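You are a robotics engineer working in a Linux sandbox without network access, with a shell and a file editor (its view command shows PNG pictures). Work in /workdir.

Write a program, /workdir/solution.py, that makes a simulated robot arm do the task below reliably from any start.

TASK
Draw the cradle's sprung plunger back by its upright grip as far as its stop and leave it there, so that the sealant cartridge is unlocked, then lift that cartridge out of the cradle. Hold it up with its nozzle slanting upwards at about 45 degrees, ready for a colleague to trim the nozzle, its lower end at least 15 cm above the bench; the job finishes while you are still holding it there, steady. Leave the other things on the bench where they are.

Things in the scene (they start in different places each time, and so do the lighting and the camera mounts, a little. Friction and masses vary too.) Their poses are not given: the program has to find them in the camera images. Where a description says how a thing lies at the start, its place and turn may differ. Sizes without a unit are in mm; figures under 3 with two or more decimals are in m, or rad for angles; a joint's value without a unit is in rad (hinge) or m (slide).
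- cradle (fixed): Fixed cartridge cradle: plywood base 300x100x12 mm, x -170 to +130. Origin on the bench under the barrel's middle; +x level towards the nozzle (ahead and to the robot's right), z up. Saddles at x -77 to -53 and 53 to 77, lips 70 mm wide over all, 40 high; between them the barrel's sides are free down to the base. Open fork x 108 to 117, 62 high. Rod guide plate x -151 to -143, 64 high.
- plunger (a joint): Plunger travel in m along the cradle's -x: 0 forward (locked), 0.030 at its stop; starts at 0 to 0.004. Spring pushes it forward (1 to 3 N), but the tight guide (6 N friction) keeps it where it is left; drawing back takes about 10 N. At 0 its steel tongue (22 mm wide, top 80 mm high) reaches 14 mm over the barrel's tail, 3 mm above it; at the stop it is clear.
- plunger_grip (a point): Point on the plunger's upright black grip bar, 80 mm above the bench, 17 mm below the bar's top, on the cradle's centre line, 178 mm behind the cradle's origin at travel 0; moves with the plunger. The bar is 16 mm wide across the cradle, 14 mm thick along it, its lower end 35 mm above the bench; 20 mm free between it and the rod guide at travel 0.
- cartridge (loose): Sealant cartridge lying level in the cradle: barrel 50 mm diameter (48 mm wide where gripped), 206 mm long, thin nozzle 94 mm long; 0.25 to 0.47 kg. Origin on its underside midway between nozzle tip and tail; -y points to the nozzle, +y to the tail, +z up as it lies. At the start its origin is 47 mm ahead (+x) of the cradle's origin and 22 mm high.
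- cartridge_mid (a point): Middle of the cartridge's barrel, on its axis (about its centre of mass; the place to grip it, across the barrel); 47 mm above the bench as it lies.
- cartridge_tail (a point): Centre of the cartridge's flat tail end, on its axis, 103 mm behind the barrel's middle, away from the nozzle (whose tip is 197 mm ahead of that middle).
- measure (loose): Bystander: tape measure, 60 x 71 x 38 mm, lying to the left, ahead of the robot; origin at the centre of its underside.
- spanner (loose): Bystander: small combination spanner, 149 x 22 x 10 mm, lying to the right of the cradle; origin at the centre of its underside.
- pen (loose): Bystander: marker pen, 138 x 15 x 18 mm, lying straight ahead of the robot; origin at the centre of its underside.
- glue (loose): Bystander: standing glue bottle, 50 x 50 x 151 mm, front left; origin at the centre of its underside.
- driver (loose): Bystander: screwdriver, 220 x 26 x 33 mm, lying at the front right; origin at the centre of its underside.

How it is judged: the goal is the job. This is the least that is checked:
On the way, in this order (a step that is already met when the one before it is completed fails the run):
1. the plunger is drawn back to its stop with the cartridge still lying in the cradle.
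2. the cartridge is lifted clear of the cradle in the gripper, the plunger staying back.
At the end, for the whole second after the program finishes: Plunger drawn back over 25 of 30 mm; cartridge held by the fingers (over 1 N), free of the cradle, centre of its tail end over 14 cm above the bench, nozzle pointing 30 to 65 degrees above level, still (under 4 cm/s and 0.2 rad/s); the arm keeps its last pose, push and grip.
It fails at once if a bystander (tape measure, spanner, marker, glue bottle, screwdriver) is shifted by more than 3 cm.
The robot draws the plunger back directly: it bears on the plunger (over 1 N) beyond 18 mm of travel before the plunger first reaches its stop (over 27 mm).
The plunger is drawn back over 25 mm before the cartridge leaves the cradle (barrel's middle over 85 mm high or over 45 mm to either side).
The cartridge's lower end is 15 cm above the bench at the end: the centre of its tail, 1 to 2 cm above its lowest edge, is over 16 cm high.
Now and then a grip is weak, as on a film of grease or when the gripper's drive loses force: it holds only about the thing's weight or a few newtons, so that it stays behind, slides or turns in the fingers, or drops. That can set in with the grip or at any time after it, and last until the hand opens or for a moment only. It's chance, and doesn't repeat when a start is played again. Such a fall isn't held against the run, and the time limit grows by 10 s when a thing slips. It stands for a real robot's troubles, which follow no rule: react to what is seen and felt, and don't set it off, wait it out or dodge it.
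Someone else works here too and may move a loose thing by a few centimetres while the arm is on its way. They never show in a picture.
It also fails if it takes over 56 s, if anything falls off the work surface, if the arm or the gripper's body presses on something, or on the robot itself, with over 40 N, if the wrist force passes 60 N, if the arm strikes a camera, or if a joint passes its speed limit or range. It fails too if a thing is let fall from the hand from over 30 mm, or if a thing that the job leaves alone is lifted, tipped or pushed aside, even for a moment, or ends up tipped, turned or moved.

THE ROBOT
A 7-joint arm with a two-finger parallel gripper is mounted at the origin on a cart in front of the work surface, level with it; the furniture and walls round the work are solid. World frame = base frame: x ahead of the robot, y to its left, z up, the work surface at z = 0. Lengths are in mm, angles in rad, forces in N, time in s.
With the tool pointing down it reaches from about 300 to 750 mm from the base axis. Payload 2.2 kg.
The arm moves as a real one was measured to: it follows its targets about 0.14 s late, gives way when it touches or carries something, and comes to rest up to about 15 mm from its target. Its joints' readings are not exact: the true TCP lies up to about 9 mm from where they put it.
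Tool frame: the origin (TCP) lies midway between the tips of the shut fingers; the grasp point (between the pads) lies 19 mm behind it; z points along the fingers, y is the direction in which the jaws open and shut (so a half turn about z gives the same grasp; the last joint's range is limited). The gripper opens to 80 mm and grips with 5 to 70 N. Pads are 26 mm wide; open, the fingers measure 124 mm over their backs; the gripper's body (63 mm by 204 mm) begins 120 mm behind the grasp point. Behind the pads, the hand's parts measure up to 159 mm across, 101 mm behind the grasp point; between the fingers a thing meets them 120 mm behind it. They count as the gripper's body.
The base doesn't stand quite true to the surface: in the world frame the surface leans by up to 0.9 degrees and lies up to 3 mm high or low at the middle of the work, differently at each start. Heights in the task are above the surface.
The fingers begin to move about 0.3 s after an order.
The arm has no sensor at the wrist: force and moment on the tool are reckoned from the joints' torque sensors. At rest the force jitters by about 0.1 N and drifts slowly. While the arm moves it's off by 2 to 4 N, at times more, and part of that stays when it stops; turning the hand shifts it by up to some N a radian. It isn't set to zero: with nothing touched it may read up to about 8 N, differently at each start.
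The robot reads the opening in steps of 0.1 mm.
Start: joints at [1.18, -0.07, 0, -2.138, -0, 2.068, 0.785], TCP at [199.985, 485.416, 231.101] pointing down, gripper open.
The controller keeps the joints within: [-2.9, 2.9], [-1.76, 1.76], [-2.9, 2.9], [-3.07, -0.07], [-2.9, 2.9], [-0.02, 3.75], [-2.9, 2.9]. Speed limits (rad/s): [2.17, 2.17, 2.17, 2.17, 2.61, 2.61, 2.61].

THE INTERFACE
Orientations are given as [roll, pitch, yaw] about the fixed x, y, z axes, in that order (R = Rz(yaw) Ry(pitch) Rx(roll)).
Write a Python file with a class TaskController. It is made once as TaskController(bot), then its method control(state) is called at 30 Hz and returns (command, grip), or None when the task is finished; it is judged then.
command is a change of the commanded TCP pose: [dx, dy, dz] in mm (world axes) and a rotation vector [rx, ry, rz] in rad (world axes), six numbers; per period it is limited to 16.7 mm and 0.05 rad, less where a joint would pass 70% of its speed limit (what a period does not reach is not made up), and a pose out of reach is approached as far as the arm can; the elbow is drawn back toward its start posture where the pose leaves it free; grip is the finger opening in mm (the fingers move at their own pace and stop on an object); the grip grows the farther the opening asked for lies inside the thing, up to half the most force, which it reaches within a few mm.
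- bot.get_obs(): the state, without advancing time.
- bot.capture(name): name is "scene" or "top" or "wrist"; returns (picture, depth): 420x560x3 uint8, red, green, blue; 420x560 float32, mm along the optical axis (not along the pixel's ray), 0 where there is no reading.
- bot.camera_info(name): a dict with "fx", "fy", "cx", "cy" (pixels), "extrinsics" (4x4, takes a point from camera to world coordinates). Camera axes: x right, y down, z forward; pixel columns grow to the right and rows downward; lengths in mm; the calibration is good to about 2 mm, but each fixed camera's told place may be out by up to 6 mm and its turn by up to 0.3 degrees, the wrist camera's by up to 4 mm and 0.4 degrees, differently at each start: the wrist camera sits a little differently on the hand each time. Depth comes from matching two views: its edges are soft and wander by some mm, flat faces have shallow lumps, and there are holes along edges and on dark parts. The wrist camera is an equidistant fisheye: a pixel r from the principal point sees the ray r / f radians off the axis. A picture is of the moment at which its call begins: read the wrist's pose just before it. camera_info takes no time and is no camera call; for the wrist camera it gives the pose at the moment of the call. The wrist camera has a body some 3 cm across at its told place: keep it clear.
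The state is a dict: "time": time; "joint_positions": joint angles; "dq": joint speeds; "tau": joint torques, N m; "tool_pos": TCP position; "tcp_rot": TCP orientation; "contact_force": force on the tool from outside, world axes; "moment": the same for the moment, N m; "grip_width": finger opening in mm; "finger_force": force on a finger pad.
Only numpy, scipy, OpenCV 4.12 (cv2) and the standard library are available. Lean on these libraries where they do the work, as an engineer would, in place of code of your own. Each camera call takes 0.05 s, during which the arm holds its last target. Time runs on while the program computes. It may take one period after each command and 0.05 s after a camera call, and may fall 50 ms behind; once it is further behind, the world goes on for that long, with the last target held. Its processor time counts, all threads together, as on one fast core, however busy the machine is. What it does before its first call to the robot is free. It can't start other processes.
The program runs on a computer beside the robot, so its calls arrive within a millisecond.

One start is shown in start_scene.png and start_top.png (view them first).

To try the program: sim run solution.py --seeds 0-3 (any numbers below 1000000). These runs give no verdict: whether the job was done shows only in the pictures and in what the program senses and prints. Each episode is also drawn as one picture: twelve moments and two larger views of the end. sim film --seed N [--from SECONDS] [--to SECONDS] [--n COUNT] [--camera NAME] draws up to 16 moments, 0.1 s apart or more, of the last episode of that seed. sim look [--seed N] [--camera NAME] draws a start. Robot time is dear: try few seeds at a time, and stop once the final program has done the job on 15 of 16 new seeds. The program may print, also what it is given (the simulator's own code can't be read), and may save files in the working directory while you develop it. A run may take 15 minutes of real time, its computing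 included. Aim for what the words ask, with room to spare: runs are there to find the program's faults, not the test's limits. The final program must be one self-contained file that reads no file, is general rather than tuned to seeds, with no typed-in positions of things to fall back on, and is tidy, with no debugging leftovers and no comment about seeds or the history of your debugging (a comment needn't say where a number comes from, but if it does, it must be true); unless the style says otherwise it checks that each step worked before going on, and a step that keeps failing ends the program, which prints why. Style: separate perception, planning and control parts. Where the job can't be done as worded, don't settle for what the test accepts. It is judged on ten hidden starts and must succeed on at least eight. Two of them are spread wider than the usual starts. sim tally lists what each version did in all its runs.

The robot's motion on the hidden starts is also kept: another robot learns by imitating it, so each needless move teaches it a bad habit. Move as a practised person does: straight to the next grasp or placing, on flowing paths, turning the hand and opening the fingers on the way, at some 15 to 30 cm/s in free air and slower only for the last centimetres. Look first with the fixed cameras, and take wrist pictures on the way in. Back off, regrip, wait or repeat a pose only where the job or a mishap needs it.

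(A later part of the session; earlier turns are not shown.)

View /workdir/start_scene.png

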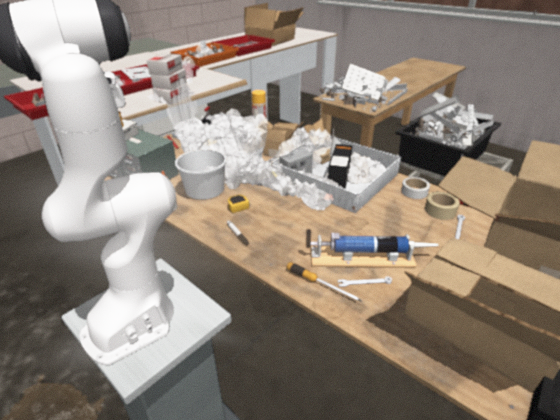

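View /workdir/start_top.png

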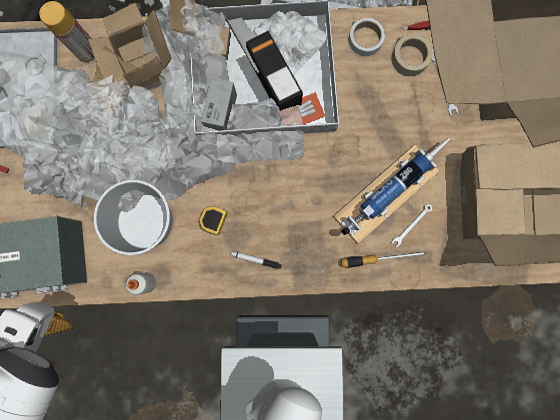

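```bash
cd /workdir; cat > ex.py <<'E'
import numpy as np, pickle, time, cv2
from scipy.spatial.transform import Rotation as Ro, Slerp
class TaskController:
    def __init__(s,bot): s.bot=bot; s.g=s.run(); s.log=[]; s.pics=[]; s.grip=80
    def control(s,st):
        s.st=st
        r=next(s.g,None)
        s.log.append((st,s.p.copy(),s.R.as_rotvec(),s.grip))
        if r is None: pickle.dump((s.log,s.pics),open('/workdir/data/ex.pkl','wb'))
        return r
    def pic(s,n='wrist'):
        st=s.bot.get_obs();ci=s.bot.camera_info(n);im,dp=s.bot.capture(n);s.pics.append((n,st,ci,im,dp))
        v,u=np.mgrid[:420:2,:560:2];dp=dp[::2,::2];im=im[::2,::2]
        a=(u-ci['cx'])/ci['fx'];b=(v-ci['cy'])/ci['fy'];r=np.hypot(a,b);k=np.tan(r)/r if n=='wrist' else 1
        P=np.dstack([a*k*dp,b*k*dp,dp])@ci['extrinsics'][:3,:3].T+ci['extrinsics'][:3,3]
        m=cv2.inRange(cv2.cvtColor(im.copy(),cv2.COLOR_RGB2HSV),(98,80,45),(122,255,255))>0
        return P[dp>0],m[dp>0]
    def mv(s,p,R,T):
        p0=s.p.copy();sl=Slerp([0,1],Ro.concatenate([s.R,R]));n=int(T*30)
        for i in range(1,n+1):
            u=i/n;u=u*u*(3-2*u);q=p0+(p-p0)*u;Q=sl(u)
            c=np.r_[q-s.p,(Q*s.R.inv()).as_rotvec()];s.p=q;s.R=Q
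            yield c,s.grip
    def w(s,T): yield from s.mv(s.p,s.R,T)
    def run(s):
        s.p=s.st['tool_pos'].copy();s.R=Ro.from_euler('xyz',s.st['tcp_rot'])
        P,m=s.pic('top');B=P[m];c=B.mean(0);a=np.linalg.svd((B-c)[:,:2],full_matrices=False)[2][0];a=np.r_[a,0]
        if a[0]-a[1]<0:a=-a
        t=(B-c)@a;c=c+a*np.percentile(t,[.5,99.5]).mean();c[2]=0;Z=np.array([0,0,1.])
        R=Ro.from_euler('xyz',[np.pi,0,np.arctan2(a[1],a[0])]);g=c-180*a;print(c,a)
        yield from s.mv(g+200*Z,R,3.2); s.pic()
        yield from s.mv(g+140*Z,R,.8); yield from s.w(.7)
        P,m=s.pic()
        q=P[(np.linalg.norm((P-g)[:,:2],axis=1)<30)&(P[:,2]<115)];top=np.percentile(q[:,2],97);q=q[q[:,2]>top-5];b=np.median(q,0);print(b,g)
        e=s.p-s.st['tool_pos'];print('err',e);s.grip=50
        yield from s.mv(b-36*Z+e,R,1); yield from s.w(.5);s.pic();print('err',b-36*Z-s.st['tool_pos'])
        s.grip=0;yield from s.w(1.2);f0=s.st['contact_force'];p0=s.st['tool_pos']
        for i in range(70):
            s.p=s.p-a*1;yield np.r_[-a,0,0,0],0
            if (s.st['contact_force']-f0)@a>22:break
        yield from s.w(.5)
        yield from s.mv(s.p+a*8,R,.4);yield from s.w(.3);s.pic()
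        s.grip=80;yield from s.w(.8)
        yield from s.mv(s.p+70*Z,R,.7);s.pic()
        c=b+180*a;c[2]=b[2]-97
        yield from s.mv(c+e+130*Z-80*a,R,.8);s.pic()
        yield from s.mv(c+e+110*Z,R,.8);s.pic()
        yield from s.mv(c+e+28*Z,R,1);yield from s.w(.5);s.pic();print('err',c+28*Z-s.st['tool_pos'])
        s.grip=0;yield from s.w(1.2);s.pic()
        yield from s.mv(s.p+80*Z,R,1);yield from s.w(.5);s.pic()
        yield from s.mv(s.p+160*Z,R*Ro.from_rotvec([0,np.pi/4,0]),1.5);yield from s.w(1.5);s.pic();s.pic('top');s.pic('scene')
E
sim run ex.py --seeds 0; ls pics
cat > v3.py <<'E'
import pickle,numpy as np,cv2
from scipy.spatial.transform import Rotation as Ro
np.set_printoptions(precision=1,suppress=True,linewidth=200)
log,pics=pickle.load(open('data/ex.pkl','rb'))
T=[p[3][...,::-1] for p in pics[1:]]
cv2.imwrite('pics/a.png',np.vstack([np.hstack(T[i:i+3]) for i in (0,3,6,9)]))
T=[cv2.applyColorMap(np.clip(p[4]/1.5,0,255).astype(np.uint8),cv2.COLORMAP_TURBO) for p in pics[1:]]
cv2.imwrite('pics/b.png',np.vstack([np.hstack(T[i:i+3]) for i in (0,3,6,9)]))
R=Ro.from_euler('z',log[150][0]['tcp_rot'][2]).as_matrix()
for st,p,r,g in log[::3]:
    print('%.2f'%st['time'],p@R,(st['tool_pos']-p)@R,np.degrees((Ro.from_euler('xyz',st['tcp_rot'])*Ro.from_rotvec(r).inv()).as_rotvec())@R,st['contact_force']@R,g,'%.1f %.1f'%(st['grip_width'],st['finger_force']))
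print(st['joint_positions'])
E
python3 v3.py
```

View /workdir/pics/a.png

View /workdir/pics/b.png

```text
seed 0: ran (23.23 s)
  peaks (forces smoothed over 0.04 s; joint_speed as a share of its limit): {'wrist_N': 16.94, 'joint_speed': 0.52}
  printed:
    [ 606.16665916 -244.15014098    0.        ] [ 0.67002291 -0.74234042 -0.        ]
    [ 486.13028805 -115.55839259  102.20372541] [ 485.56253548 -110.52886516    0.        ]
    err [1.4317564  0.67969405 0.54790137]
    err [ 0.04411765 -0.83709035  0.06083831]
    err [ 0.22048342 -0.73915794  1.85298428]
seed 0 drawn, picture: /workdir/pics/film_9_0.png
1 run
a.png
b.png
film_9_0.png
0.00 [-226.   473.9  230.9] [-0.2  0.1  0. ] [-0.  0.  0.] [ 0.3  1.8 -1.5] 80 80.5 0.0
0.15 [-223.   473.   230.8] [-3.2  1.   0.2] [0.  0.  0.6] [ 0.1  1.7 -1.5] 80 80.5 0.0
0.25 [-216.5  471.1  230.5] [-8.9  3.1  0.4] [-0.   0.   1.7] [-0.2  0.8 -2.1] 80 80.5 0.0
0.35 [-207.   468.3  230. ] [-15.7   6.3  -0.1] [-0.1 -0.   3.1] [-0.5  0.  -1.3] 80 80.5 0.0
0.45 [-194.5  464.6  229.4] [-22.5  10.   -2. ] [-0.4 -0.1  4.2] [-1.   0.7 -2.7] 80 80.1 0.0
0.55 [-179.2  460.1  228.6] [-28.3  13.3  -4.1] [-0.8 -0.2  5.2] [-1.2  2.1 -2.5] 80 80.0 0.0
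0.65 [-161.5  454.9  227.8] [-33.   16.   -5.1] [-1.2 -0.2  6.1] [-0.9  3.  -1.1] 80 80.0 0.0
0.75 [-141.6  449.   226.8] [-36.9  18.1  -4.8] [-1.4 -0.1  6.8] [-0.6  3.1 -2.8] 80 80.0 0.0
0.85 [-119.7  442.5  225.7] [-40.4  19.6  -3.8] [-1.5  0.1  7.4] [ 1.8  3.8 -2.1] 80 80.0 0.0
0.95 [-95.9 435.4 224.6] [-43.4  20.6  -2.8] [-1.6  0.3  8. ] [ 0.9  2.7 -2.1] 80 80.0 0.0
1.05 [-70.7 428.  223.3] [-45.4  21.4  -2. ] [-1.6  0.4  8.5] [ 1.9  3.6 -3.7] 80 80.0 0.0
1.15 [-44.1 420.1 222. ] [-46.9  21.9  -1.5] [-1.6  0.4  8.9] [ 3.1  3.2 -2.6] 80 80.0 0.0
1.25 [-16.4 411.9 220.7] [-48.   22.2  -1.2] [-1.6  0.5  9.3] [ 4.   2.6 -1.1] 80 80.0 0.0
1.35 [ 12.1 403.5 219.3] [-48.8  22.3  -1. ] [-1.6  0.6  9.7] [ 4.2  2.8 -3. ] 80 80.0 0.0
1.45 [ 41.3 394.8 217.9] [-49.2  22.2  -0.8] [-1.6  0.6  9.9] [ 4.9  3.2 -3.4] 80 80.0 0.0
1.55 [ 70.8 386.1 216.4] [-49.4  21.8  -0.7] [-1.5  0.7 10.1] [ 5.1  4.1 -3.3] 80 80.0 0.0
1.65 [100.5 377.3 215. ] [-49.5  21.2  -0.5] [-1.4  0.8 10.2] [ 6.3  5.6 -4.9] 80 80.0 0.0
1.75 [130.1 368.6 213.5] [-49.3  20.6  -0.4] [-1.3  0.9 10.2] [ 5.8  3.2 -4.3] 80 80.0 0.0
1.85 [159.4 359.9 212.1] [-48.9  19.8  -0.3] [-1.1  1.  10.2] [ 9.1  3.  -2.6] 80 80.0 0.0
1.95 [188.1 351.4 210.7] [-48.4  18.9  -0.2] [-0.9  1.  10.1] [ 8.   4.1 -3.8] 80 80.0 0.0
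2.05 [216.1 343.1 209.3] [-48.2  17.3   0.7] [-0.5  1.   9.9] [10.8  2.6 -2.4] 80 80.0 0.0
2.15 [243.1 335.1 208. ] [-48.7  14.8   1.8] [0.  1.1 9.7] [ 9.1  2.  -2. ] 80 80.0 0.0
2.25 [268.8 327.5 206.8] [-49.9  11.7   2.2] [0.6 1.1 9.4] [10.4  0.1 -1.7] 80 80.0 0.0
2.35 [293.1 320.3 205.6] [-50.2   9.1   2.4] [1. 1. 9.] [12.5 -0.3 -4. ] 80 80.0 0.0
2.45 [315.6 313.6 204.5] [-48.6   7.3   2.7] [1.1 0.8 8.6] [11.1  0.1 -2.2] 80 80.0 0.0
2.55 [336.3 307.5 203.5] [-45.3   5.7   2.9] [1.  0.4 8.1] [13.  -0.  -2.3] 80 80.0 0.0
2.65 [354.7 302.1 202.6] [-40.8   3.9   2.7] [0.7 0.  7.6] [12.3 -1.5 -3.3] 80 80.0 0.0
2.75 [370.8 297.3 201.8] [-36.2   2.2   2.2] [ 0.4 -0.2  7. ] [13.  -2.2 -1.6] 80 80.0 0.0
2.85 [384.3 293.3 201.1] [-31.8   1.1   1.5] [ 0.2 -0.2  6.2] [13.8 -3.  -2.7] 80 80.0 0.0
2.95 [394.8 290.2 200.6] [-27.1  -0.    0.9] [ 0.  -0.2  5.3] [13.1 -2.2 -0.7] 80 80.0 0.0
3.05 [402.3 288.  200.2] [-21.8  -1.3   0.2] [-0.1 -0.2  4.4] [15.1 -0.8 -3.5] 80 80.0 0.0
3.15 [406.5 286.8 200. ] [-15.6  -3.   -0.5] [-0.2 -0.1  3.4] [13.8 -3.8 -3.1] 80 80.0 0.0
3.25 [407.3 286.5 199.7] [-9.  -4.8 -1. ] [-0.2 -0.1  2.3] [14.  -3.3 -1.2] 80 80.0 0.0
3.40 [407.3 286.5 195.6] [-4.2 -5.5  2.3] [-0.4 -0.1  1.5] [12.7 -4.5 -1.9] 80 80.0 0.0
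3.50 [407.3 286.5 187.7] [-4.1 -4.8  9.1] [-0.4 -0.1  1.4] [10.9 -4.2 -1.3] 80 80.0 0.0
3.60 [407.3 286.5 177.4] [-3.4 -3.4 16.8] [-0.4 -0.1  1.3] [12.8 -4.5 -2.6] 80 80.0 0.0
3.70 [407.3 286.5 166.3] [-1.9 -1.8 22.3] [-0.3 -0.3  1.1] [13.1 -3.2 -1.9] 80 80.0 0.0
3.80 [407.3 286.5 155.6] [-0.9 -1.  23.2] [-0.4 -0.3  0.9] [13.9 -4.3 -1. ] 80 80.0 0.0
3.90 [407.3 286.5 146.7] [-0.6 -0.8 20.1] [-0.5 -0.3  0.7] [13.4 -3.4 -2.1] 80 80.0 0.0
4.00 [407.3 286.5 141.2] [-0.7 -1.  14. ] [-0.7 -0.2  0.5] [11.9 -3.2 -1.7] 80 80.0 0.0
4.10 [407.3 286.5 140. ] [-0.9 -1.3  5.9] [-0.9 -0.2  0.4] [13.6 -3.7 -2.9] 80 80.0 0.0
4.20 [407.3 286.5 140. ] [-0.9 -1.5  0.7] [-1.  -0.1  0.3] [12.6 -3.  -2.6] 80 80.0 0.0
4.30 [407.3 286.5 140. ] [-0.8 -1.5 -0.8] [-1.1 -0.1  0.2] [14.6 -2.5 -3. ] 80 80.0 0.0
4.40 [407.3 286.5 140. ] [-0.6 -1.5 -0.7] [-1.  -0.1  0.2] [14.1 -3.6 -3.3] 80 80.0 0.0
4.50 [407.3 286.5 140. ] [-0.5 -1.6 -0.7] [-1.  -0.1  0.2] [14.3 -3.4 -3. ] 80 80.0 0.0
4.60 [407.3 286.5 140. ] [-0.4 -1.6 -0.6] [-1.  -0.1  0.1] [14.2 -3.5 -2.8] 80 80.0 0.0
4.70 [407.3 286.5 140. ] [-0.4 -1.6 -0.6] [-1.  -0.1  0.1] [13.9 -3.6 -2.7] 80 80.0 0.0
4.80 [407.3 286.5 139.8] [-0.5 -1.5 -0.3] [-1.  -0.1  0.1] [14.  -3.7 -3. ] 50 80.0 0.0
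4.95 [407.5 286.4 136.4] [-0.7 -1.4  3.1] [-1.  -0.1  0.1] [13.9 -3.7 -3.2] 50 80.0 0.0
5.05 [407.9 286.3 129.9] [-0.9 -1.   9.5] [-0.9 -0.2  0.1] [14.  -3.8 -2.3] 50 80.0 0.0
5.15 [408.5 286.1 121. ] [-1.1 -0.5 16.3] [-0.8 -0.3 -0. ] [13.3 -5.2 -1.2] 50 80.0 0.0
5.25 [409.1 285.9 110.7] [-1.5 -0.3 21.1] [-0.7 -0.4 -0.1] [14.1 -4.9 -1.8] 50 73.8 0.0
5.35 [409.8 285.7  99.7] [-1.9 -0.2 23. ] [-0.7 -0.4 -0.2] [12.8 -3.8 -0.7] 50 64.2 0.0
5.45 [410.5 285.5  89.1] [-2.2 -0.3 22.6] [-0.7 -0.4 -0.2] [13.5 -4.  -1.2] 50 54.3 0.0
5.55 [411.1 285.3  79.6] [-2.3 -0.5 20.3] [-0.7 -0.4 -0.2] [12.4 -2.6 -1.5] 50 50.5 0.0
5.65 [411.5 285.2  72.2] [-2.1 -0.7 16.6] [-0.8 -0.3 -0.2] [13.5 -4.5 -2.1] 50 50.1 0.0
5.75 [411.8 285.1  67.7] [-1.7 -0.9 11.4] [-0.9 -0.3 -0.2] [13.2 -2.8 -1.4] 50 50.0 0.0
5.85 [411.9 285.1  66.8] [-1.2 -1.   5. ] [-1.  -0.2 -0.2] [13.  -2.4 -3. ] 50 50.0 0.0
5.95 [411.9 285.1  66.8] [-1.  -1.3  0.7] [-1.1 -0.2 -0.2] [14.8 -3.8 -3.2] 50 50.0 0.0
6.05 [411.9 285.1  66.8] [-1.1 -1.4 -0.6] [-1.1 -0.1 -0.2] [13.  -3.4 -2.5] 50 50.0 0.0
6.15 [411.9 285.1  66.8] [-1.  -1.2 -0.6] [-1.  -0.1 -0.2] [12.9 -2.8 -2.7] 50 50.0 0.0
6.25 [411.9 285.1  66.8] [-1.1 -1.1 -0.6] [-1.  -0.1 -0.2] [13.3 -3.  -3. ] 50 50.0 0.0
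6.35 [411.9 285.1  66.8] [-1.1 -1.  -0.6] [-1.  -0.1 -0.2] [13.2 -2.6 -2.9] 0 50.0 0.0
6.50 [411.9 285.1  66.8] [-1.2 -0.9 -0.6] [-0.9 -0.1 -0.2] [13.3 -2.9 -2.4] 0 50.0 0.0
6.60 [411.9 285.1  66.8] [-1.2 -0.8 -0.7] [-0.9 -0.1 -0.2] [13.3 -3.  -2.4] 0 50.0 0.0
6.70 [411.9 285.1  66.8] [-1.3 -0.7 -0.7] [-0.9 -0.  -0.2] [12.9 -2.5 -2.6] 0 50.0 0.0
6.80 [411.9 285.1  66.8] [-1.4 -0.6 -0.7] [-0.9 -0.  -0.2] [12.4 -3.  -2.7] 0 43.8 0.0
6.90 [411.9 285.1  66.8] [-1.4 -0.6 -0.7] [-0.9 -0.  -0.2] [12.4 -2.9 -2.4] 0 34.2 0.0
7.00 [411.9 285.1  66.8] [-1.4 -0.5 -0.8] [-0.8  0.  -0.2] [12.1 -3.1 -2.8] 0 24.3 0.0
7.10 [411.9 285.1  66.8] [-1.5 -1.8 -1.1] [-0.9  0.1 -0.3] [ 8.8 -6.5  4.1] 0 14.4 19.9
7.20 [411.9 285.1  66.8] [-1.2 -1.9 -1.1] [-0.8  0.1 -0.4] [10.6 -3.8  0.9] 0 14.0 35.0
7.30 [411.9 285.1  66.8] [-1.2 -1.8 -1.1] [-0.8  0.2 -0.4] [11.5 -4.6  1. ] 0 14.0 35.0
7.40 [411.9 285.1  66.8] [-1.2 -1.8 -1.1] [-0.8  0.2 -0.4] [11.4 -4.7  1.7] 0 14.0 35.0
7.50 [411.9 285.1  66.8] [-1.2 -1.8 -1.1] [-0.8  0.2 -0.4] [11.6 -4.6  2.1] 0 14.0 35.0
7.60 [410.9 285.1  66.8] [-0.2 -1.8 -1.1] [-0.7  0.2 -0.4] [11.6 -4.4  2.6] 0 14.0 35.0
7.70 [407.9 285.1  66.8] [ 2.7 -1.8 -1.1] [-0.7  0.2 -0.4] [11.9 -4.7  2.3] 0 14.0 35.0
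7.80 [404.9 285.1  66.8] [ 5.7 -1.8 -1.1] [-0.7  0.2 -0.4] [12.5 -5.   1.9] 0 14.0 35.0
7.90 [401.9 285.1  66.8] [ 8.7 -1.7 -1.1] [-0.7  0.2 -0.4] [13.3 -5.5  1.8] 0 14.0 35.0
8.00 [398.9 285.1  66.8] [11.6 -1.7 -1.1] [-0.7  0.2 -0.5] [14.6 -6.   1.6] 0 14.0 35.0
8.10 [395.9 285.1  66.8] [14.6 -1.7 -1.1] [-0.6  0.1 -0.5] [16.1 -5.3  1.1] 0 14.0 35.0
8.20 [392.9 285.1  66.8] [17.6 -1.6 -1.1] [-0.4 -0.1 -0.5] [17.9 -6.1  0.8] 0 13.9 35.0
8.30 [389.9 285.1  66.8] [20.6 -1.6 -1.1] [-0.3 -0.3 -0.5] [19.1 -7.2  1.1] 0 13.9 35.0
8.40 [386.9 285.1  66.8] [23.6 -1.5 -1.1] [-0.1 -0.5 -0.5] [20.2 -7.8  0.7] 0 13.8 35.0
8.50 [383.9 285.1  66.8] [26.  -1.5 -1.1] [-0.  -0.6 -0.4] [21.1 -7.   0.7] 0 13.8 35.0
8.60 [380.9 285.1  66.8] [27.2 -1.4 -1.1] [ 0.1 -0.6 -0.3] [22.1 -8.2 -0.5] 0 13.8 35.0
8.70 [377.9 285.1  66.8] [27.8 -1.4 -1.1] [ 0.1 -0.6 -0.2] [21.  -8.4  0.1] 0 13.8 35.0
8.80 [374.9 285.1  66.8] [28.1 -1.4 -1.1] [ 0.2 -0.6 -0. ] [22.  -7.3 -0.8] 0 13.8 35.0
8.90 [371.9 285.1  66.8] [28.3 -1.3 -1.1] [ 0.2 -0.6  0.1] [21.8 -8.1 -0.9] 0 13.8 35.0
9.00 [368.9 285.1  66.8] [28.5 -1.3 -1.1] [ 0.2 -0.6  0.1] [22.3 -9.4  0.3] 0 13.8 35.0
9.10 [365.9 285.1  66.8] [28.8 -1.3 -1.1] [ 0.2 -0.6  0.1] [22.2 -9.3 -1.4] 0 13.8 35.0
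9.20 [362.9 285.1  66.8] [29.  -1.2 -1. ] [ 0.2 -0.6  0.1] [23.  -8.3  0.4] 0 13.8 35.0
9.30 [359.9 285.1  66.8] [29.3 -1.2 -1. ] [ 0.3 -0.6  0.1] [23.  -7.7  0.3] 0 13.8 35.0
9.40 [356.9 285.1  66.8] [29.6 -1.2 -1. ] [ 0.3 -0.6  0.1] [22.8 -7.7 -1.7] 0 13.8 35.0
9.50 [353.9 285.1  66.8] [29.9 -1.1 -1. ] [ 0.3 -0.6  0.1] [23.7 -7.  -2.5] 0 13.8 35.0
9.60 [350.9 285.1  66.8] [31.1 -1.1 -1. ] [ 0.3 -0.7  0.1] [25.3 -8.  -2.8] 0 13.8 35.0
9.70 [347.9 285.1  66.8] [34.1 -1.1 -1. ] [ 0.4 -1.   0.1] [27.3 -9.3 -2.1] 0 13.8 35.0
9.80 [344.9 285.1  66.8] [37.1 -1.  -1. ] [ 0.5 -1.2  0.1] [29.  -9.1 -2.8] 0 13.8 35.0
9.90 [341.9 285.1  66.8] [40. -1. -1.] [ 0.6 -1.4  0.1] [30.3 -9.2 -2.3] 0 13.8 35.0
10.00 [341.9 285.1  66.8] [40. -1. -1.] [ 0.7 -1.6  0. ] [31.6 -9.9 -2.8] 0 13.8 35.0
10.10 [341.9 285.1  66.8] [40.  -0.9 -1. ] [ 0.7 -1.7 -0. ] [31.  -8.9 -2.5] 0 13.8 35.0
10.20 [341.9 285.1  66.8] [40.  -0.9 -1. ] [ 0.7 -1.8 -0. ] [31.1 -8.7 -2.8] 0 13.8 35.0
10.30 [341.9 285.1  66.8] [40.  -0.9 -1. ] [ 0.7 -1.8 -0. ] [31.2 -8.7 -2.7] 0 13.8 35.0
10.40 [341.9 285.1  66.8] [40.  -0.9 -1. ] [ 0.7 -1.8 -0. ] [31.1 -8.7 -2.7] 0 13.8 35.0
10.50 [343.1 285.1  66.8] [38.8 -0.9 -1. ] [ 0.7 -1.8 -0. ] [31.1 -8.6 -2.7] 0 13.8 35.0
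10.60 [345.9 285.1  66.8] [36.1 -0.9 -1. ] [ 0.7 -1.8 -0. ] [30.8 -8.5 -2.5] 0 13.8 35.0
10.70 [348.6 285.1  66.8] [33.3 -1.  -1. ] [ 0.7 -1.8 -0. ] [30.1 -7.8 -2.3] 0 13.8 35.0
10.80 [349.9 285.1  66.8] [32.1 -1.  -1. ] [ 0.7 -1.8 -0. ] [29.4 -7.4 -2.1] 0 13.8 35.0
10.90 [349.9 285.1  66.8] [32.1 -1.  -1. ] [ 0.7 -1.8 -0. ] [29.2 -7.2 -1.9] 0 13.8 35.0
11.00 [349.9 285.1  66.8] [32.1 -1.  -1. ] [ 0.7 -1.8 -0. ] [29.2 -7.2 -2. ] 0 13.8 35.0
11.10 [349.9 285.1  66.8] [32.1 -1.  -1. ] [ 0.7 -1.8 -0. ] [29.2 -7.3 -2. ] 0 13.8 35.0
11.25 [349.9 285.1  66.8] [32.1 -1.  -1. ] [ 0.7 -1.8 -0. ] [29.2 -7.3 -2.1] 80 13.8 35.0
11.35 [349.9 285.1  66.8] [32.1 -1.  -1. ] [ 0.7 -1.8 -0. ] [29.1 -7.3 -2.1] 80 13.8 35.0
11.45 [349.9 285.1  66.8] [32.1 -1.  -1. ] [ 0.7 -1.8 -0. ] [29.  -7.3 -2.1] 80 13.8 35.0
11.55 [349.9 285.1  66.8] [30.7 -1.  -1.3] [ 0.6 -1.6  0.1] [16.1 -4.7 -1.2] 80 17.4 0.0
11.65 [349.9 285.1  66.8] [18.7 -0.1 -4.7] [-0.1 -0.6  0.6] [14.2 -3.5 -1.9] 80 26.4 0.0
11.75 [349.9 285.1  66.8] [10.2  2.2 -7.2] [-0.3 -0.2  0.9] [13.6 -3.8 -2.7] 80 36.2 0.0
11.85 [349.9 285.1  66.8] [ 7.1  2.7 -8. ] [-0.4 -0.1  1.1] [14.2 -3.  -3.4] 80 46.2 0.0
11.95 [349.9 285.1  66.8] [ 6.9  2.6 -7.9] [-0.4 -0.1  1.1] [15.  -2.2 -3.3] 80 56.2 0.0
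12.05 [349.9 285.1  70.6] [  7.    2.7 -11.4] [-0.4 -0.1  1.1] [14.8 -2.9 -3.9] 80 66.2 0.0
12.15 [349.9 285.1  80.6] [  6.7   2.4 -20.6] [-0.4 -0.1  1.1] [15.4 -2.4 -3.9] 80 76.1 0.0
12.25 [349.9 285.1  94.3] [  5.6   1.5 -30.6] [-0.6  0.   1.1] [11.9 -3.3 -3.1] 80 79.5 0.0
12.35 [349.9 285.1 109.2] [  4.2   0.3 -37.1] [-0.7  0.2  1.1] [12.1 -3.7 -2.2] 80 80.0 0.0
12.45 [349.9 285.1 122.9] [  3.6  -0.3 -37.3] [-0.7  0.2  1.1] [13.2 -3.5 -3.8] 80 80.0 0.0
12.55 [349.9 285.1 132.9] [  3.7  -0.3 -31.2] [-0.6  0.1  1. ] [13.4 -2.8 -1.9] 80 80.0 0.0
12.65 [349.9 285.1 136.8] [  4.   -0.2 -20. ] [-0.5 -0.   1. ] [13.8 -2.6 -2.2] 80 80.0 0.0
12.80 [356.8 285.1 136.7] [-3.1 -0.3 -6.3] [-0.3 -0.4  1. ] [13.7 -1.5 -2.7] 80 80.0 0.0
12.90 [375.2 285.1 136.6] [-20.7  -0.   -3.9] [-0.1 -0.5  1. ] [13.5 -3.8 -2.8] 80 80.0 0.0
13.00 [401.1 285.1 136.4] [-41.5   0.1  -1.5] [ 0.1 -0.7  0.6] [11.6 -2.1 -1.7] 80 80.0 0.0
13.10 [430.9 285.1 136.3] [-57.1  -0.2   2.5] [ 0.4 -1.   0.1] [10.7 -3.  -3.4] 80 80.0 0.0
13.20 [460.6 285.1 136.1] [-63.1  -1.3   6.3] [ 0.5 -1.2 -0.1] [12.7 -4.5 -2.3] 80 80.0 0.0
13.30 [486.6 285.1 135.9] [-59.5  -3.5   8.4] [ 0.4 -1.4 -0.2] [12.6 -4.2 -1.6] 80 80.0 0.0
13.40 [504.9 285.1 135.8] [-47.7  -5.5   8. ] [ 0.2 -1.5 -0.3] [10.9 -5.3 -1.9] 80 80.0 0.0
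13.50 [511.9 285.1 135.8] [-28.8  -6.3   5.2] [-0.1 -1.3 -0.3] [13.8 -2.8 -0.6] 80 80.0 0.0
13.65 [515.3 285.1 134.9] [-9.2 -5.4 -0.4] [-0.5 -1.1 -0.4] [14.8 -5.4 -3.9] 80 80.0 0.0
13.75 [524.4 285.1 132.6] [-13.   -3.9  -1.3] [-0.7 -0.9 -0.4] [14.6 -2.  -3. ] 80 80.0 0.0
13.85 [537.2 285.1 129.4] [-21.9  -2.5   1. ] [-0.7 -0.9 -0.3] [11.7 -3.4 -0.5] 80 80.0 0.0
13.95 [551.9 285.1 125.8] [-29.6  -2.    4.9] [-0.7 -1.  -0.2] [10.2 -5.  -1.6] 80 80.0 0.0
14.05 [566.6 285.1 122.1] [-33.2  -2.6   8. ] [-0.6 -1.  -0.2] [11.9 -2.9 -1.6] 80 80.0 0.0
14.15 [579.4 285.1 118.9] [-32.2  -3.8   8.9] [-0.6 -1.1 -0.3] [12.7 -3.4 -2.3] 80 80.0 0.0
14.25 [588.4 285.1 116.6] [-26.8  -4.9   7.3] [-0.7 -1.1 -0.3] [13.3 -2.3 -2. ] 80 80.0 0.0
14.35 [591.9 285.1 115.8] [-17.5  -5.6   3.6] [-0.8 -1.  -0.4] [13.7 -2.3 -2.8] 80 80.0 0.0
14.50 [591.9 285.1 113.5] [-5.4 -5.6  0. ] [-1.  -0.9 -0.4] [13.1 -3.7 -1.1] 80 80.0 0.0
14.60 [591.9 285.1 107.2] [-2.7 -4.7  4. ] [-1.  -0.9 -0.4] [14.2 -4.6 -2.9] 80 80.0 0.0
14.70 [591.9 285.1  98. ] [-3.3 -3.9 10.6] [-1.1 -0.7 -0.3] [12.9 -3.8 -3.1] 80 80.0 0.0
14.80 [591.9 285.1  86.9] [-4.7 -3.5 17.4] [-1.2 -0.4 -0.2] [14.1 -3.8 -1.3] 80 80.0 0.0
14.90 [591.9 285.1  74.8] [-4.4 -2.9 22.3] [-1.2 -0.3 -0.2] [13.8 -3.5 -1.4] 80 80.0 0.0
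15.00 [591.9 285.1  62.6] [-3.2 -2.4 23.8] [-1.2 -0.3 -0.2] [12.6 -3.9 -2.2] 80 80.0 0.0
15.10 [591.9 285.1  51.5] [-2.1 -2.1 22.2] [-1.3 -0.3 -0.2] [12.5 -3.8 -1.4] 80 80.0 0.0
15.20 [591.9 285.1  42.3] [-1.3 -2.  18.1] [-1.3 -0.3 -0.2] [14.5 -3.8 -0.5] 80 80.0 0.0
15.30 [591.9 285.1  36. ] [-1.  -1.9 12.3] [-1.3 -0.2 -0.1] [14.9 -4.1 -2.3] 80 80.0 0.0
15.40 [591.9 285.1  33.8] [-0.9 -1.9  5.3] [-1.4 -0.2 -0.1] [13.2 -4.2 -3.6] 80 80.0 0.0
15.50 [591.9 285.1  33.8] [-1.1 -1.9 -0.5] [-1.4 -0.1 -0.1] [13.  -4.9 -2.3] 80 80.0 0.0
15.60 [591.9 285.1  33.8] [-1.2 -1.8 -2.4] [-1.3 -0.1 -0.1] [14.8 -4.1 -2.9] 80 80.0 0.0
15.70 [591.9 285.1  33.8] [-1.1 -1.6 -2.4] [-1.3 -0.1 -0.1] [14.7 -2.6 -2.5] 80 80.0 0.0
15.80 [591.9 285.1  33.8] [-1.1 -1.4 -2.4] [-1.2 -0.1 -0.1] [14.4 -2.6 -3.1] 80 80.0 0.0
15.90 [591.9 285.1  33.8] [-1.1 -1.2 -2.4] [-1.2 -0.1 -0.1] [13.8 -3.  -2.8] 80 80.0 0.0
16.05 [591.9 285.1  33.8] [-1.2 -1.1 -2.4] [-1.1 -0.  -0.1] [13.4 -2.8 -2.7] 0 80.0 0.0
16.15 [591.9 285.1  33.8] [-1.3 -1.  -2.4] [-1.1 -0.  -0.2] [13.2 -2.9 -2.9] 0 80.0 0.0
16.25 [591.9 285.1  33.8] [-1.3 -0.9 -2.5] [-1.1 -0.  -0.2] [13.4 -3.  -2.2] 0 80.0 0.0
16.35 [591.9 285.1  33.8] [-1.4 -0.7 -2.5] [-1.   0.  -0.2] [12.9 -3.8 -1.9] 0 76.7 0.0
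16.45 [591.9 285.1  33.8] [-1.4 -0.6 -2.5] [-1.   0.  -0.2] [13.2 -3.2 -2.5] 0 67.6 0.0
16.55 [591.9 285.1  33.8] [-1.5 -0.5 -2.5] [-1.   0.  -0.2] [13.2 -2.8 -2.5] 0 57.7 0.0
16.65 [591.9 285.1  33.8] [-1.3 -0.8 -2.5] [-1.   0.  -0.2] [12.1 -4.2 -2.6] 0 47.7 0.5
16.75 [591.9 285.1  33.8] [-1.2 -0.8 -2.5] [-0.9  0.  -0.2] [11.7 -4.1 -1.1] 0 45.6 34.9
16.85 [591.9 285.1  33.8] [-1.2 -0.8 -2.5] [-0.9  0.1 -0.2] [11.8 -4.2 -1.1] 0 45.6 34.9
16.95 [591.9 285.1  33.8] [-1.2 -0.8 -2.5] [-0.9  0.1 -0.3] [12.3 -4.4 -1.2] 0 45.6 34.9
17.05 [591.9 285.1  33.8] [-1.2 -0.8 -2.6] [-0.9  0.1 -0.3] [12.2 -4.4 -0.5] 0 45.6 34.9
17.15 [591.9 285.1  33.8] [-1.2 -0.8 -2.6] [-0.8  0.1 -0.3] [12.1 -4.6 -0.3] 0 45.6 34.9
17.30 [591.9 285.1  36. ] [-1.2 -0.8 -4.8] [-0.8  0.1 -0.3] [12.3 -4.6 -0.5] 0 45.6 34.9
17.40 [591.9 285.1  42.1] [ -1.2  -0.8 -10.9] [-0.8  0.1 -0.3] [13.  -4.6 -2.4] 0 45.6 34.9
17.50 [591.9 285.1  51. ] [ -1.2  -0.7 -19.7] [-0.8  0.1 -0.3] [13.9 -5.1 -6.4] 0 45.5 34.9
17.60 [591.9 285.1  61.9] [ -1.2  -0.1 -29.8] [-0.7  0.1 -0.3] [13.  -6.  -9.8] 0 45.5 34.9
17.70 [591.9 285.1  73.8] [ -1.4  -0.2 -37.9] [-0.7  0.1 -0.3] [11.8 -4.  -8.2] 0 45.5 34.9
17.80 [591.9 285.1  85.6] [ -1.5  -0.2 -41. ] [-0.7  0.2 -0.3] [12.6 -4.5 -7.3] 0 45.5 34.9
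17.90 [591.9 285.1  96.5] [ -1.1   0.  -39.2] [-0.7  0.2 -0.3] [13.6 -3.4 -8.3] 0 45.5 34.9
18.00 [591.9 285.1 105.4] [ -0.6   1.2 -34.1] [-0.5  0.1 -0.3] [12.9 -3.2 -5.6] 0 45.5 34.9
18.10 [591.9 285.1 111.5] [ -0.6   2.1 -27.4] [-0.4  0.1 -0.3] [13.6 -4.6 -5.6] 0 45.5 34.9
18.20 [591.9 285.1 113.8] [ -1.    2.4 -20. ] [-0.3  0.  -0.3] [13.4 -5.7 -6.8] 0 45.5 34.9
18.30 [591.9 285.1 113.8] [ -1.3   2.4 -14.5] [-0.3  0.  -0.3] [15.4 -3.1 -5.8] 0 45.5 34.9
18.40 [591.9 285.1 113.8] [ -1.5   2.3 -12.9] [-0.3  0.  -0.3] [15.1 -4.7 -6.2] 0 45.5 34.9
18.50 [591.9 285.1 113.8] [ -1.7   2.1 -13. ] [-0.3  0.1 -0.3] [15.2 -4.5 -5.8] 0 45.5 34.9
18.60 [591.9 285.1 113.8] [ -1.8   2.  -13.1] [-0.3  0.1 -0.3] [15.3 -4.3 -5.6] 0 45.5 34.9
18.70 [591.9 285.1 113.8] [ -1.9   2.1 -13.1] [-0.3  0.1 -0.3] [15.  -4.3 -5.8] 0 45.5 34.9
18.85 [591.9 285.1 115.8] [ -1.9   2.1 -15.1] [-0.3  0.7 -0.3] [14.9 -4.4 -6. ] 0 45.5 34.9
18.95 [591.9 285.1 121.5] [ -2.    2.3 -20.8] [-0.2  2.3 -0.3] [15.5 -4.4 -6.5] 0 45.5 34.9
19.05 [591.9 285.1 130.4] [  0.2   3.1 -28. ] [-0.2  4.3 -0.1] [15.4 -2.8 -7.8] 0 45.5 34.9
19.15 [591.9 285.1 141.8] [  5.8   4.  -34.5] [-0.1  5.7  0.3] [14.4 -3.3 -7.7] 0 45.5 34.9
19.25 [591.9 285.1 155.2] [ 11.2   4.1 -39.3] [-0.1  6.8  0.5] [14.6 -2.7 -6.5] 0 45.5 34.9
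19.35 [591.9 285.1 170.1] [ 14.4   4.9 -41.8] [-0.2  7.6  0.5] [14.  -5.  -7.8] 0 45.5 34.9
19.45 [591.9 285.1 185.8] [ 15.4   6.3 -42.4] [-0.4  8.1  0.5] [14.1 -2.4 -4.4] 0 45.5 34.9
19.55 [591.9 285.1 201.7] [ 15.    7.3 -41.5] [-0.7  8.3  0.5] [12.4 -2.6 -3.6] 0 45.5 34.9
19.65 [591.9 285.1 217.4] [ 14.    7.3 -40.1] [-1.   8.2  0.4] [12.3 -3.1 -1.3] 0 45.5 34.9
19.75 [591.9 285.1 232.3] [ 12.6   6.4 -38.3] [-1.3  7.8  0.3] [12.3 -3.3 -3. ] 0 45.5 34.9
19.85 [591.9 285.1 245.7] [ 10.9   5.2 -36.4] [-1.4  7.3  0.2] [12.7 -4.1 -1.9] 0 45.5 34.9
19.95 [591.9 285.1 257.1] [  9.    4.1 -34.2] [-1.4  6.5  0.1] [11.9 -4.7 -1.6] 0 45.5 34.9
20.05 [591.9 285.1 266. ] [  6.9   3.4 -31.4] [-1.3  5.6  0.1] [11.5 -3.  -0.4] 0 45.5 34.9
20.15 [591.9 285.1 271.7] [  5.1   2.9 -27.7] [-1.2  4.5  0. ] [12.1 -3.1 -0.5] 0 45.5 34.9
20.25 [591.9 285.1 273.8] [  3.6   2.5 -22.7] [-1.   3.1  0. ] [11.8 -3.6 -1.6] 0 45.5 34.9
20.35 [591.9 285.1 273.8] [  1.9   2.7 -18.7] [-0.9  2.1  0. ] [12.4 -5.  -0.2] 0 45.5 34.9
20.45 [591.9 285.1 273.8] [  0.7   3.3 -17.4] [-0.9  1.8  0.1] [13.1 -3.2 -1.1] 0 45.5 34.9
20.55 [591.9 285.1 273.8] [  0.2   3.8 -17.4] [-0.8  1.8  0.1] [14.  -2.6 -1. ] 0 45.5 34.9
20.65 [591.9 285.1 273.8] [  0.    3.9 -17.5] [-0.9  1.8  0.1] [13.7 -2.3 -1. ] 0 45.5 34.9
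20.75 [591.9 285.1 273.8] [  0.1   3.7 -17.5] [-0.9  1.8  0.1] [13.2 -2.3 -0.2] 0 45.5 34.9
20.85 [591.9 285.1 273.8] [  0.2   3.5 -17.5] [-0.9  1.8  0.1] [13.1 -2.7 -0. ] 0 45.5 34.9
20.95 [591.9 285.1 273.8] [  0.3   3.4 -17.5] [-0.9  1.8  0.1] [12.6 -2.8 -0.6] 0 45.5 34.9
21.05 [591.9 285.1 273.8] [  0.3   3.3 -17.5] [-0.9  1.8  0.1] [12.6 -3.  -0.5] 0 45.5 34.9
21.15 [591.9 285.1 273.8] [  0.3   3.4 -17.5] [-0.9  1.8  0.1] [12.6 -2.9 -0.4] 0 45.5 34.9
21.25 [591.9 285.1 273.8] [  0.3   3.4 -17.4] [-0.9  1.8  0.1] [12.5 -3.  -0.1] 0 45.5 34.9
21.35 [591.9 285.1 273.8] [  0.3   3.4 -17.4] [-0.9  1.8  0.1] [12.3 -3.   0. ] 0 45.5 34.9
21.45 [591.9 285.1 273.8] [  0.3   3.4 -17.4] [-0.9  1.8  0.1] [12.2 -2.7 -0. ] 0 45.5 34.9
21.55 [591.9 285.1 273.8] [  0.3   3.4 -17.4] [-0.9  1.8  0.1] [12.1 -2.7 -0.2] 0 45.5 34.9
21.65 [591.9 285.1 273.8] [  0.4   3.4 -17.4] [-0.9  1.8  0.1] [12.2 -2.7 -0.3] 0 45.5 34.9
21.75 [591.9 285.1 273.8] [  0.4   3.4 -17.4] [-0.9  1.8  0.1] [12.1 -2.5 -0.4] 0 45.5 34.9
[-0.3 -0.  -0.  -2.3 -1.1  2.7  2.2]
```

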